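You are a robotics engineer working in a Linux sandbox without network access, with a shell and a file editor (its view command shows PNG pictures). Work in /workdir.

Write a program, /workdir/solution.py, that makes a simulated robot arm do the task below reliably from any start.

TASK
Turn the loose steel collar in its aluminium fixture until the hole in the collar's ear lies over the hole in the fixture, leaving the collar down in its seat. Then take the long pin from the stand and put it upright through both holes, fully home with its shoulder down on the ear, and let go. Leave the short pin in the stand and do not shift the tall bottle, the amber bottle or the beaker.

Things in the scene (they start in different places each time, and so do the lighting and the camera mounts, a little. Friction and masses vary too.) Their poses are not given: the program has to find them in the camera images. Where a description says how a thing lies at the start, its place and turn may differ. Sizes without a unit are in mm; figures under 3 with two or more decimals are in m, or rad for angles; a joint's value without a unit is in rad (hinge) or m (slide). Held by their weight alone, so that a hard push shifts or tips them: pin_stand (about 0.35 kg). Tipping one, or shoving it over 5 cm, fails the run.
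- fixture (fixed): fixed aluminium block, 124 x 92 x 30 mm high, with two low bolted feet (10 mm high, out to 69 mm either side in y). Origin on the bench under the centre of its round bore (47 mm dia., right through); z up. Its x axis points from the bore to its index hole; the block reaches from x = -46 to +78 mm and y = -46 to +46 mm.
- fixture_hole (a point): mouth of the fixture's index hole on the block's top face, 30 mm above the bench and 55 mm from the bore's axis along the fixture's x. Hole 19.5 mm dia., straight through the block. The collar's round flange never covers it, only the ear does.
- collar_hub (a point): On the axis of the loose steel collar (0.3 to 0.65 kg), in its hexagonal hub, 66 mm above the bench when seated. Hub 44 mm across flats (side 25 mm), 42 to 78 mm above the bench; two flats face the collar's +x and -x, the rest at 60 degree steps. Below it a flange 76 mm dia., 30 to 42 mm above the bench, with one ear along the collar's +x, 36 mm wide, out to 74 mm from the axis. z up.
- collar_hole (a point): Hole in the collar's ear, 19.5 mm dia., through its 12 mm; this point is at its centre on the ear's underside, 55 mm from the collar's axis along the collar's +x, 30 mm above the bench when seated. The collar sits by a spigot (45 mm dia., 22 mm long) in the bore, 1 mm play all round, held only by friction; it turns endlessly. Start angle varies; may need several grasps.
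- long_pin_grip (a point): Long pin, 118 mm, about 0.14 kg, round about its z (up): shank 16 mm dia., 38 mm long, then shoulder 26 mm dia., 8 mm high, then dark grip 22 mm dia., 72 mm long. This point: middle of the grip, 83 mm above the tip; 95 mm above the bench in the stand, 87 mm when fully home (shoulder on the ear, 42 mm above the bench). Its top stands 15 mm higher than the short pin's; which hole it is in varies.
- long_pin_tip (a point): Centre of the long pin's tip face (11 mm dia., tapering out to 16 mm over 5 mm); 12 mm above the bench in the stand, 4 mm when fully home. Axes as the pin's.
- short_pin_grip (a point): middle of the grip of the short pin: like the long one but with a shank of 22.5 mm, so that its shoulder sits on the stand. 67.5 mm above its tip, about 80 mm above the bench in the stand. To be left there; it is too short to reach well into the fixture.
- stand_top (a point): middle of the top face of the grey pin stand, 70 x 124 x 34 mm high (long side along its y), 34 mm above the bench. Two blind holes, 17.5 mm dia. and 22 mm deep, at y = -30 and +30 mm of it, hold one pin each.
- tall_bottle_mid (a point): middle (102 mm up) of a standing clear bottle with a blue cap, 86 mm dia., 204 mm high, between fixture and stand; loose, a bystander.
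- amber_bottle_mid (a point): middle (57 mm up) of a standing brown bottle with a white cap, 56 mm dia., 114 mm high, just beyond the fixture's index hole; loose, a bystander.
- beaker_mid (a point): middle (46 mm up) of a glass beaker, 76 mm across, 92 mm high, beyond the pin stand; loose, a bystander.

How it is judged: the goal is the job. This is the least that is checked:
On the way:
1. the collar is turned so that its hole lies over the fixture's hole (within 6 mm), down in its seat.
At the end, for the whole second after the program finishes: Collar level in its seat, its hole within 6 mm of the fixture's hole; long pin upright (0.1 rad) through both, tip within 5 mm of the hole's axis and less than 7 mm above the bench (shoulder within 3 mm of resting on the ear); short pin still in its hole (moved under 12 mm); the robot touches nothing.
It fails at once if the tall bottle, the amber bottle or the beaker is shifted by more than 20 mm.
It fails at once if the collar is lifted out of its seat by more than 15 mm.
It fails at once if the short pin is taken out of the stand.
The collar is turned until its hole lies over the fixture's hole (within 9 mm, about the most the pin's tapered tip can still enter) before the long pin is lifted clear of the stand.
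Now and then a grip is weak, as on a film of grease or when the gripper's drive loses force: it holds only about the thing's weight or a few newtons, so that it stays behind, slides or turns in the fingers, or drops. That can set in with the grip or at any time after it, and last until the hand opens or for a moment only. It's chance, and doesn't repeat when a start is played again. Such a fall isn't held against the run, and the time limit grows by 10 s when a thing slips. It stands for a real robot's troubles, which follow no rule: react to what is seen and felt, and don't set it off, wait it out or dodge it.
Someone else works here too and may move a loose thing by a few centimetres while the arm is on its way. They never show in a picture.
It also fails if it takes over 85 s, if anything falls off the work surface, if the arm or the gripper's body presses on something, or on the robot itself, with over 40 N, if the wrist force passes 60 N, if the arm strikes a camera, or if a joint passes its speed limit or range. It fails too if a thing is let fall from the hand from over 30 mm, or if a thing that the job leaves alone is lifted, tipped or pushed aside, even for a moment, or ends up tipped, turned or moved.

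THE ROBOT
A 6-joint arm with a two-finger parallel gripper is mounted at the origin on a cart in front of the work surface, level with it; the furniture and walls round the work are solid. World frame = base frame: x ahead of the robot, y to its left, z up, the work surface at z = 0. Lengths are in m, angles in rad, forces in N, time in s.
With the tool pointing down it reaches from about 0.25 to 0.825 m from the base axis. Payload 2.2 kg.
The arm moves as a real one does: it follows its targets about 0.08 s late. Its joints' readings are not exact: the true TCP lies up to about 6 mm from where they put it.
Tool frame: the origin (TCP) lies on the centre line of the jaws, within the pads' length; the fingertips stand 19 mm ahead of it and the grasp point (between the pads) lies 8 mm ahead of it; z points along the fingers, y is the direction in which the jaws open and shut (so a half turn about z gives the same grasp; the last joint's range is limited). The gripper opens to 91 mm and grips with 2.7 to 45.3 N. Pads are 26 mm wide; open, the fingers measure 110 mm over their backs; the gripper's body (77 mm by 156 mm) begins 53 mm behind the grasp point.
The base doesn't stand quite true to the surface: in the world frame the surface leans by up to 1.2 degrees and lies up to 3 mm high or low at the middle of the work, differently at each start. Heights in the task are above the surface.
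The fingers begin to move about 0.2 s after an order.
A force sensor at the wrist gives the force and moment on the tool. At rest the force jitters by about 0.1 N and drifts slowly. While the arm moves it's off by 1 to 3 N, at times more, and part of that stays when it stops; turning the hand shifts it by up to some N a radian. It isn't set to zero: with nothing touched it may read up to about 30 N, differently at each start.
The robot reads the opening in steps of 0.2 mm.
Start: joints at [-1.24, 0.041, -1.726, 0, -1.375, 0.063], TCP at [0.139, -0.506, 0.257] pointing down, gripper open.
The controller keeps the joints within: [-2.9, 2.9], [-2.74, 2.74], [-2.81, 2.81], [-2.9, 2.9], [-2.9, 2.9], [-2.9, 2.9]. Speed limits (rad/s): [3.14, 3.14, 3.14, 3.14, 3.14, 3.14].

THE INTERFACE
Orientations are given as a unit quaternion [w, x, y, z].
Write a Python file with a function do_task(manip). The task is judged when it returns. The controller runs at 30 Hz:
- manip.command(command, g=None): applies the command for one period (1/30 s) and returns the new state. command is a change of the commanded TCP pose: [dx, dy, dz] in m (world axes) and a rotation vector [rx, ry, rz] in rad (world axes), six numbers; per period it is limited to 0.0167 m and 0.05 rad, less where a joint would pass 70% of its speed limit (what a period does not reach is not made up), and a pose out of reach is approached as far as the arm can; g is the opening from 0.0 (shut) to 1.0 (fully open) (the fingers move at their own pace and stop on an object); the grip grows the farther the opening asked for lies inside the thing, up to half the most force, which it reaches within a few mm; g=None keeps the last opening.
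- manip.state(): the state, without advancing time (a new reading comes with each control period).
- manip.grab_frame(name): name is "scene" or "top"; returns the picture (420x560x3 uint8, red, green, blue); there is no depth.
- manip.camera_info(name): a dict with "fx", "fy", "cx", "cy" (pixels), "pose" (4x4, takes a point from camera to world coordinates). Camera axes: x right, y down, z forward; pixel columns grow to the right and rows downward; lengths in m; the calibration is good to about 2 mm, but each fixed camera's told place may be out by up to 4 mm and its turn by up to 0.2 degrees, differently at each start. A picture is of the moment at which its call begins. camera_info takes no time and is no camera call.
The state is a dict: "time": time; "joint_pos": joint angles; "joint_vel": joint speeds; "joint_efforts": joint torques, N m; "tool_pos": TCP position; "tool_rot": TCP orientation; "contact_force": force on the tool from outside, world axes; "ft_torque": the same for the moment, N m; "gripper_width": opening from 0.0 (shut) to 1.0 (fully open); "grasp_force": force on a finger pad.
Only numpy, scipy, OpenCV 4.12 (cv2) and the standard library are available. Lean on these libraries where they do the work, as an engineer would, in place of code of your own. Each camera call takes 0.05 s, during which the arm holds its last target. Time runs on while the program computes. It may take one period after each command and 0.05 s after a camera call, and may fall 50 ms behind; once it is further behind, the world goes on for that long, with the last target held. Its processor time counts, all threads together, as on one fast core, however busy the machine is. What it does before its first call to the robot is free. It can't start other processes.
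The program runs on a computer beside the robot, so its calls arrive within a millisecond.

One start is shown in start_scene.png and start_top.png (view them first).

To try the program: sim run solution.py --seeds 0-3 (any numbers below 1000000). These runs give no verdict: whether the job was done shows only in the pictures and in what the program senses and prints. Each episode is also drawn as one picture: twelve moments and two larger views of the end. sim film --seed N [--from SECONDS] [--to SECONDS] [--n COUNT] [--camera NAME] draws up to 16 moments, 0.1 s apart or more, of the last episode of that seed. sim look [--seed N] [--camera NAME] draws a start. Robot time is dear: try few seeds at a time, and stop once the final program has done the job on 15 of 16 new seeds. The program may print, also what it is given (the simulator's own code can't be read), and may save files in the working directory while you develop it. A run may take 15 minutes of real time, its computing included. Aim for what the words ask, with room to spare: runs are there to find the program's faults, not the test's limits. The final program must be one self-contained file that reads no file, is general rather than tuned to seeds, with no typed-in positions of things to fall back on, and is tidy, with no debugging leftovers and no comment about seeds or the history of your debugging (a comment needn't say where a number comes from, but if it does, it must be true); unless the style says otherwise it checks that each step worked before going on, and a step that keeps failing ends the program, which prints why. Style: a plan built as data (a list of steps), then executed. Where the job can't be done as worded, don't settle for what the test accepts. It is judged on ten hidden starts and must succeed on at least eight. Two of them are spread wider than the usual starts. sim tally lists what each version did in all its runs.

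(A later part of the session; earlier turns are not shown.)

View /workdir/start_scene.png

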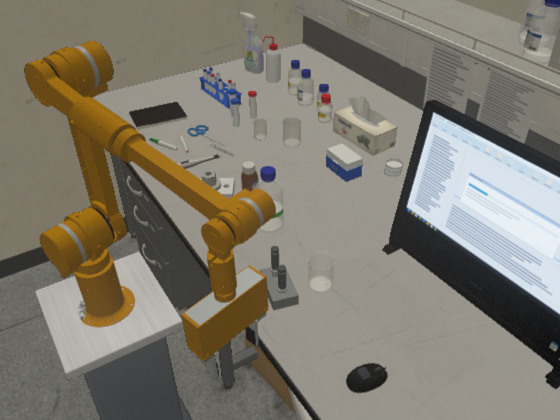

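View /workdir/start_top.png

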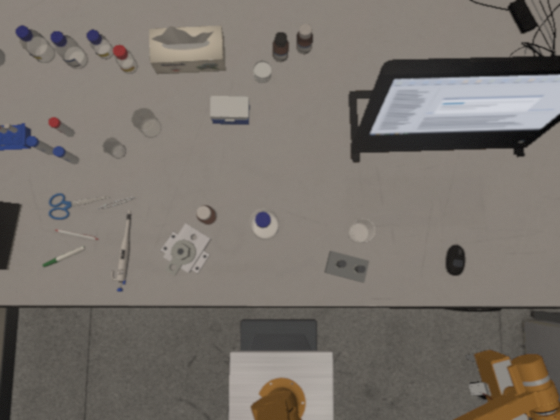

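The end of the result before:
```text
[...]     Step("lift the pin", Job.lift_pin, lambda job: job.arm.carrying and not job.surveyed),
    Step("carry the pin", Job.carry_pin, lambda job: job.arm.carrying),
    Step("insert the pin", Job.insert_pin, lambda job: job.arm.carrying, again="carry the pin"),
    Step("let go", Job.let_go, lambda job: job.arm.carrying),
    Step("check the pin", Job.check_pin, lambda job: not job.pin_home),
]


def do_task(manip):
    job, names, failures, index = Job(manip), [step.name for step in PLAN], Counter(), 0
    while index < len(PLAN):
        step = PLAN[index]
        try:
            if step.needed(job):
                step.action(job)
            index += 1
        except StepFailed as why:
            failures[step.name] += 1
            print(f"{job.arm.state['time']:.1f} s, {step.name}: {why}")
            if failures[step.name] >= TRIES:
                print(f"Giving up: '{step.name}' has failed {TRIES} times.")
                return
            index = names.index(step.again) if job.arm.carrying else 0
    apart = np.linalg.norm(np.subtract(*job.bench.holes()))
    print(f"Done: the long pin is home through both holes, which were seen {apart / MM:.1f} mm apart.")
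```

```bash
cd /workdir && sim run solution.py --seeds 204-209 2>&1 | tail -50
```

```text
seed 204: ran (40.91 s, 0.78 s of it while the program computed)
  peaks (forces smoothed over 0.04 s; joint_speed as a share of its limit): {'wrist_N': 7.45, 'joint_speed': 0.42}
  printed:
    Done: the long pin is home through both holes, which were seen 0.7 mm apart.
seed 205: ran (45.43 s, 0.79 s of it while the program computed)
  peaks (forces smoothed over 0.04 s; joint_speed as a share of its limit): {'wrist_N': 8.17, 'joint_speed': 0.43}
  printed:
    Done: the long pin is home through both holes, which were seen 1.2 mm apart.
seed 206: ran (41.73 s, 0.77 s of it while the program computed)
  peaks (forces smoothed over 0.04 s; joint_speed as a share of its limit): {'wrist_N': 9.59, 'joint_speed': 0.54}
  printed:
    25.8 s, the grip is weak: setting the pin back to take it again
    Done: the long pin is home through both holes, which were seen 1.9 mm apart.
seed 207: ran (54.82 s, 1.08 s of it while the program computed)
  peaks (forces smoothed over 0.04 s; joint_speed as a share of its limit): {'wrist_N': 8.3, 'joint_speed': 0.54}
  printed:
    19.5 s, check the collar: the holes are not in line yet
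    Done: the long pin is home through both holes, which were seen 2.4 mm apart.
seed 208: ran (39.14 s, 0.74 s of it while the program computed)
  peaks (forces smoothed over 0.04 s; joint_speed as a share of its limit): {'wrist_N': 8.59, 'joint_speed': 0.35}
  printed:
    Done: the long pin is home through both holes, which were seen 2.3 mm apart.
seed 209: ran (41.28 s, 0.78 s of it while the program computed)
  peaks (forces smoothed over 0.04 s; joint_speed as a share of its limit): {'wrist_N': 10.48, 'joint_speed': 0.43}
  printed:
    Done: the long pin is home through both holes, which were seen 2.2 mm apart.
seed 204 drawn, picture: /workdir/pics/film_49_204.png
seed 205 drawn, picture: /workdir/pics/film_49_205.png
seed 206 drawn, picture: /workdir/pics/film_49_206.png
seed 207 drawn, picture: /workdir/pics/film_49_207.png
seed 208 drawn, picture: /workdir/pics/film_49_208.png
seed 209 drawn, picture: /workdir/pics/film_49_209.png
6 run
```

```bash
cd /workdir && sim run solution.py --seeds 210-215 2>&1 | tail -50; sim tally | tail -30
```

View /workdir/pics/film_49_207.png

```text
seed 210: ran (39.78 s, 0.71 s of it while the program computed)
  peaks (forces smoothed over 0.04 s; joint_speed as a share of its limit): {'wrist_N': 10.78, 'joint_speed': 0.43}
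  printed:
    Done: the long pin is home through both holes, which were seen 0.4 mm apart.
seed 211: ran (57.26 s, 1.09 s of it while the program computed)
  peaks (forces smoothed over 0.04 s; joint_speed as a share of its limit): {'wrist_N': 7.38, 'joint_speed': 0.54}
  printed:
    20.8 s, check the collar: the holes are not in line yet
    41.2 s, the grip is weak: setting the pin back to take it again
    Done: the long pin is home through both holes, which were seen 1.3 mm apart.
seed 212: ran (43.33 s, 0.73 s of it while the program computed)
  peaks (forces smoothed over 0.04 s; joint_speed as a share of its limit): {'wrist_N': 12.66, 'joint_speed': 0.53}
  printed:
    Done: the long pin is home through both holes, which were seen 0.9 mm apart.
seed 213: ran (41.78 s, 0.78 s of it while the program computed)
  peaks (forces smoothed over 0.04 s; joint_speed as a share of its limit): {'wrist_N': 12.6, 'joint_speed': 0.35}
  printed:
    Done: the long pin is home through both holes, which were seen 1.0 mm apart.
seed 214: ran (39.15 s, 0.78 s of it while the program computed)
  peaks (forces smoothed over 0.04 s; joint_speed as a share of its limit): {'wrist_N': 12.42, 'joint_speed': 0.51}
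  printed:
    Done: the long pin is home through both holes, which were seen 1.0 mm apart.
seed 215: ran (51.28 s, 0.71 s of it while the program computed)
  peaks (forces smoothed over 0.04 s; joint_speed as a share of its limit): {'wrist_N': 7.5, 'joint_speed': 0.53}
  printed:
    Done: the long pin is home through both holes, which were seen 0.6 mm apart.
seed 210 drawn, picture: /workdir/pics/film_55_210.png
seed 211 drawn, picture: /workdir/pics/film_55_211.png
seed 212 drawn, picture: /workdir/pics/film_55_212.png
seed 213 drawn, picture: /workdir/pics/film_55_213.png
seed 214 drawn, picture: /workdir/pics/film_55_214.png
seed 215 drawn, picture: /workdir/pics/film_55_215.png
6 run
versions 1-2: 6 runs
version 3, dev.py: 2 runs, on seeds 4-5; peak wrist force 16 N, highest fall 0 mm, largest shift of a thing to be left alone 3 mm
version 4, dev.py: 6 runs, on seeds 6-11; peak wrist force 10 N, highest fall 0 mm, largest shift of a thing to be left alone 7 mm
version 5, dev.py: 1 runs, on seeds 10; peak wrist force 14 N, highest fall 0 mm, largest shift of a thing to be left alone 4 mm
version 6, dev.py: 4 runs, on seeds 6-9; peak wrist force 13 N, highest fall 0 mm, largest shift of a thing to be left alone 5 mm
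version 7, dev.py: 1 runs, on seeds 12; peak wrist force 11 N, highest fall 116 mm, largest shift of a thing to be left alone 2 mm
version 8, dev.py: 3 runs, on seeds 13-15; peak wrist force 16 N, highest fall 113 mm, largest shift of a thing to be left alone 3 mm
version 9, dev.py: 2 runs, on seeds 13,15; peak wrist force 12 N, highest fall 114 mm, largest shift of a thing to be left alone 3 mm
version 10, dev.py: 8 runs, on seeds 16-23; peak wrist force 12 N, highest fall 0 mm, largest shift of a thing to be left alone 3 mm
version 11, dev.py: 4 runs, on seeds 101,109-110,123; peak wrist force 14 N, highest fall 0 mm, largest shift of a thing to be left alone 3 mm
version 12, dev.py: 1 runs, on seeds 101; peak wrist force 11 N, highest fall 0 mm, largest shift of a thing to be left alone 30 mm
version 13, dev.py: 1 runs, on seeds 24; peak wrist force 14 N, highest fall 0 mm, largest shift of a thing to be left alone 3 mm
version 14, solution.py as it stands: 16 runs, on seeds 200-215; peak wrist force 13 N, highest fall 0 mm, largest shift of a thing to be left alone 4 mm
```

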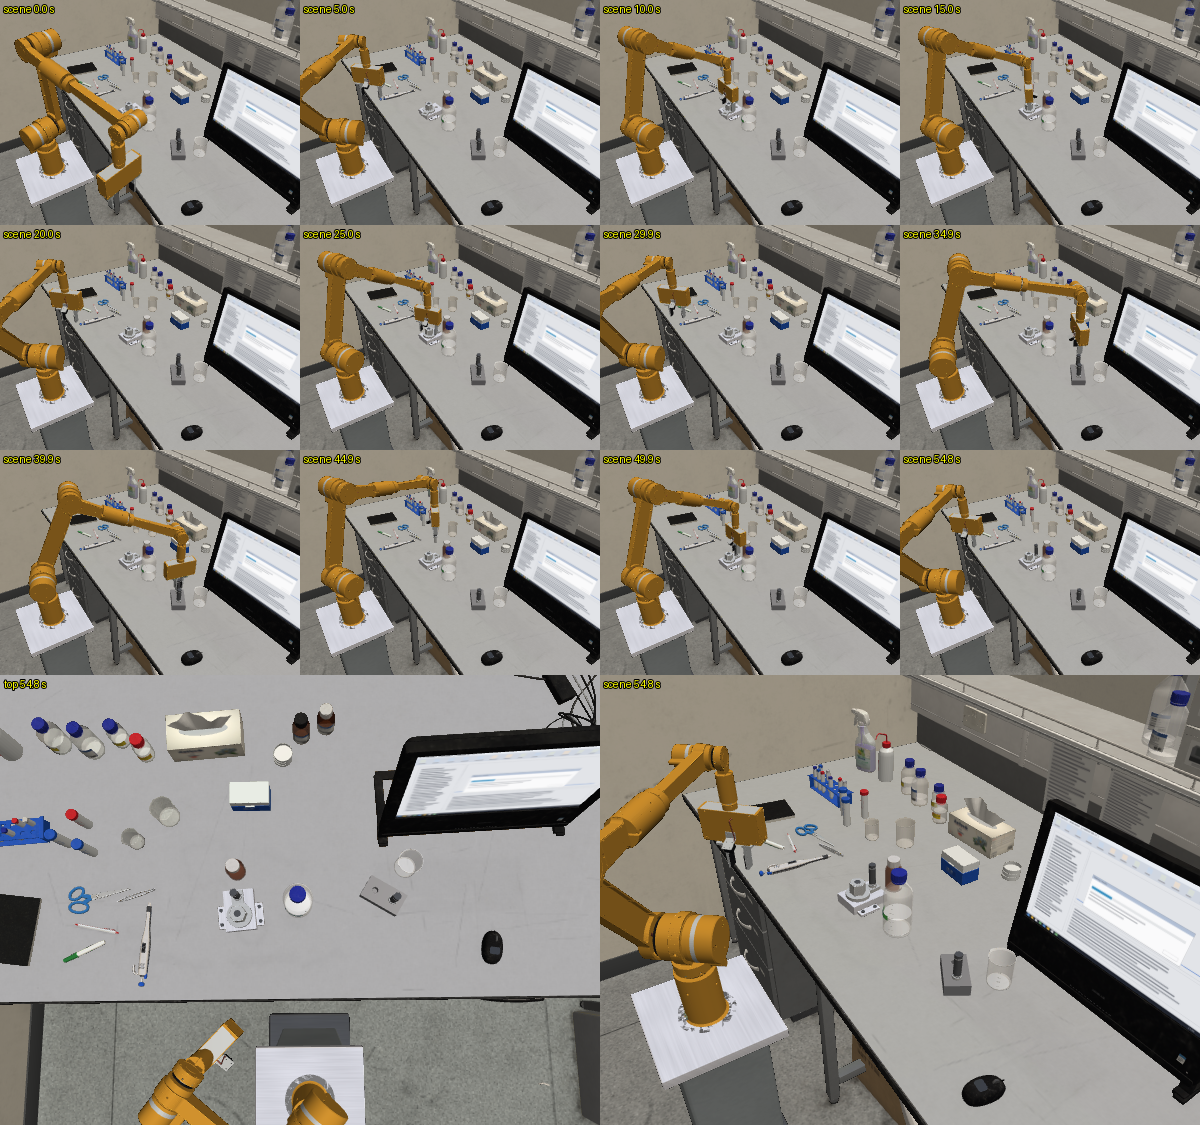

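```bash
cd /workdir && python -c "
import cv2,glob,numpy as np
for half in (0,1):
    T=[]
    for s in range(200+8*half,208+8*half):
        im=cv2.imread(glob.glob(f'pics/film_*_{s}.png')[0])
        a=cv2.resize(im[835:975,150:450],None,fx=1.6,fy=1.6,interpolation=cv2.INTER_CUBIC)
        b=cv2.resize(im[820:1020,790:1030],(269,224),interpolation=cv2.INTER_CUBIC)
        t=np.hstack([a,b]); cv2.putText(t,str(s),(5,20),0,0.7,(0,0,255),2); T.append(t)
    cv2.imwrite(f'ends{half}.png',np.vstack([np.hstack(T[i:i+2]) for i in range(0,8,2)]))
"
```

View /workdir/ends0.png

View /workdir/ends1.png

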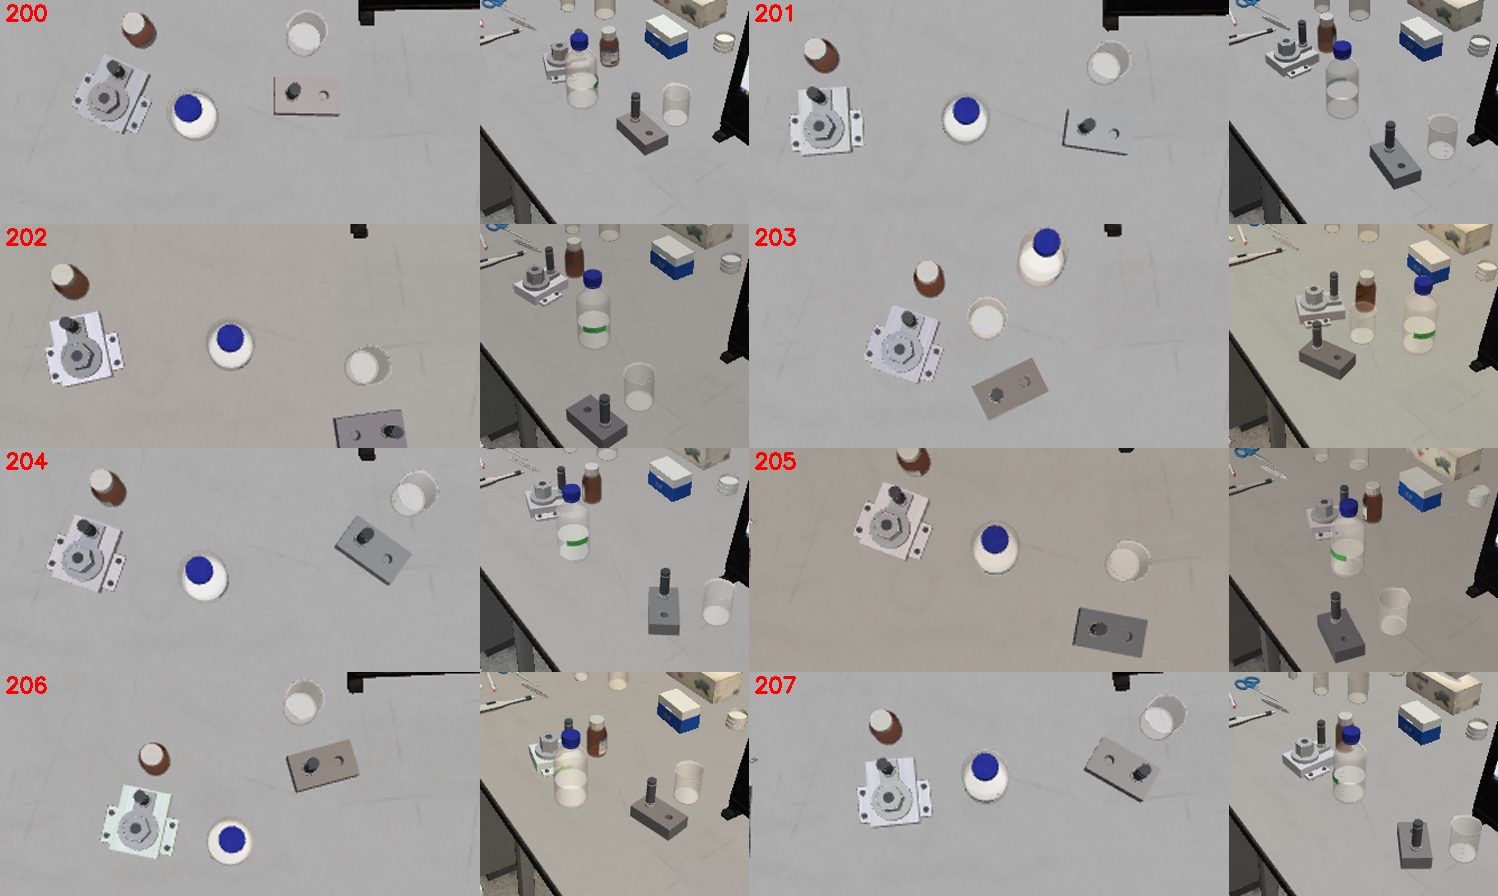

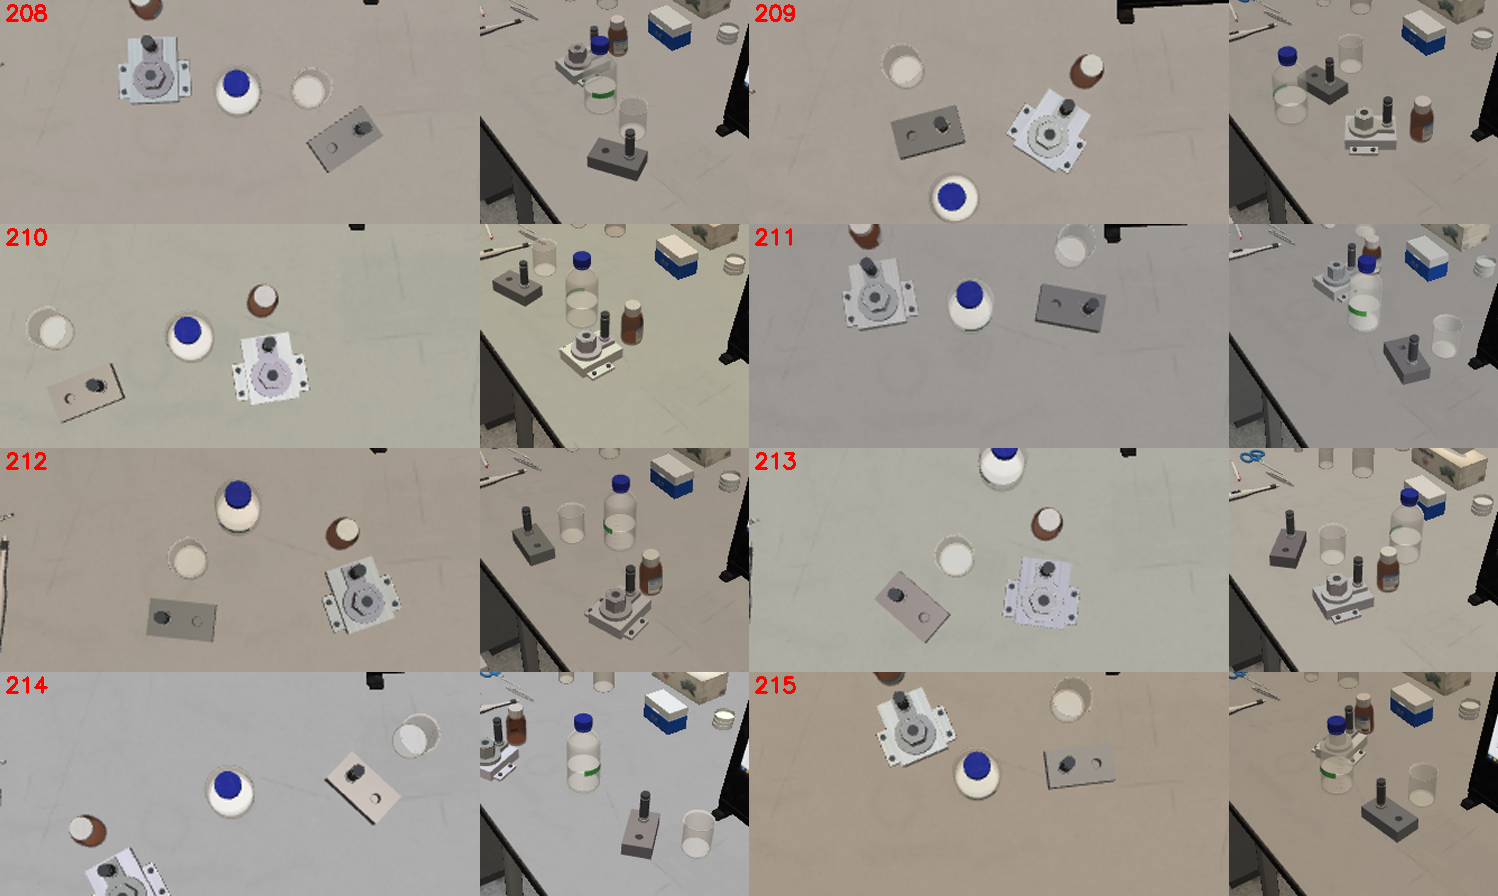

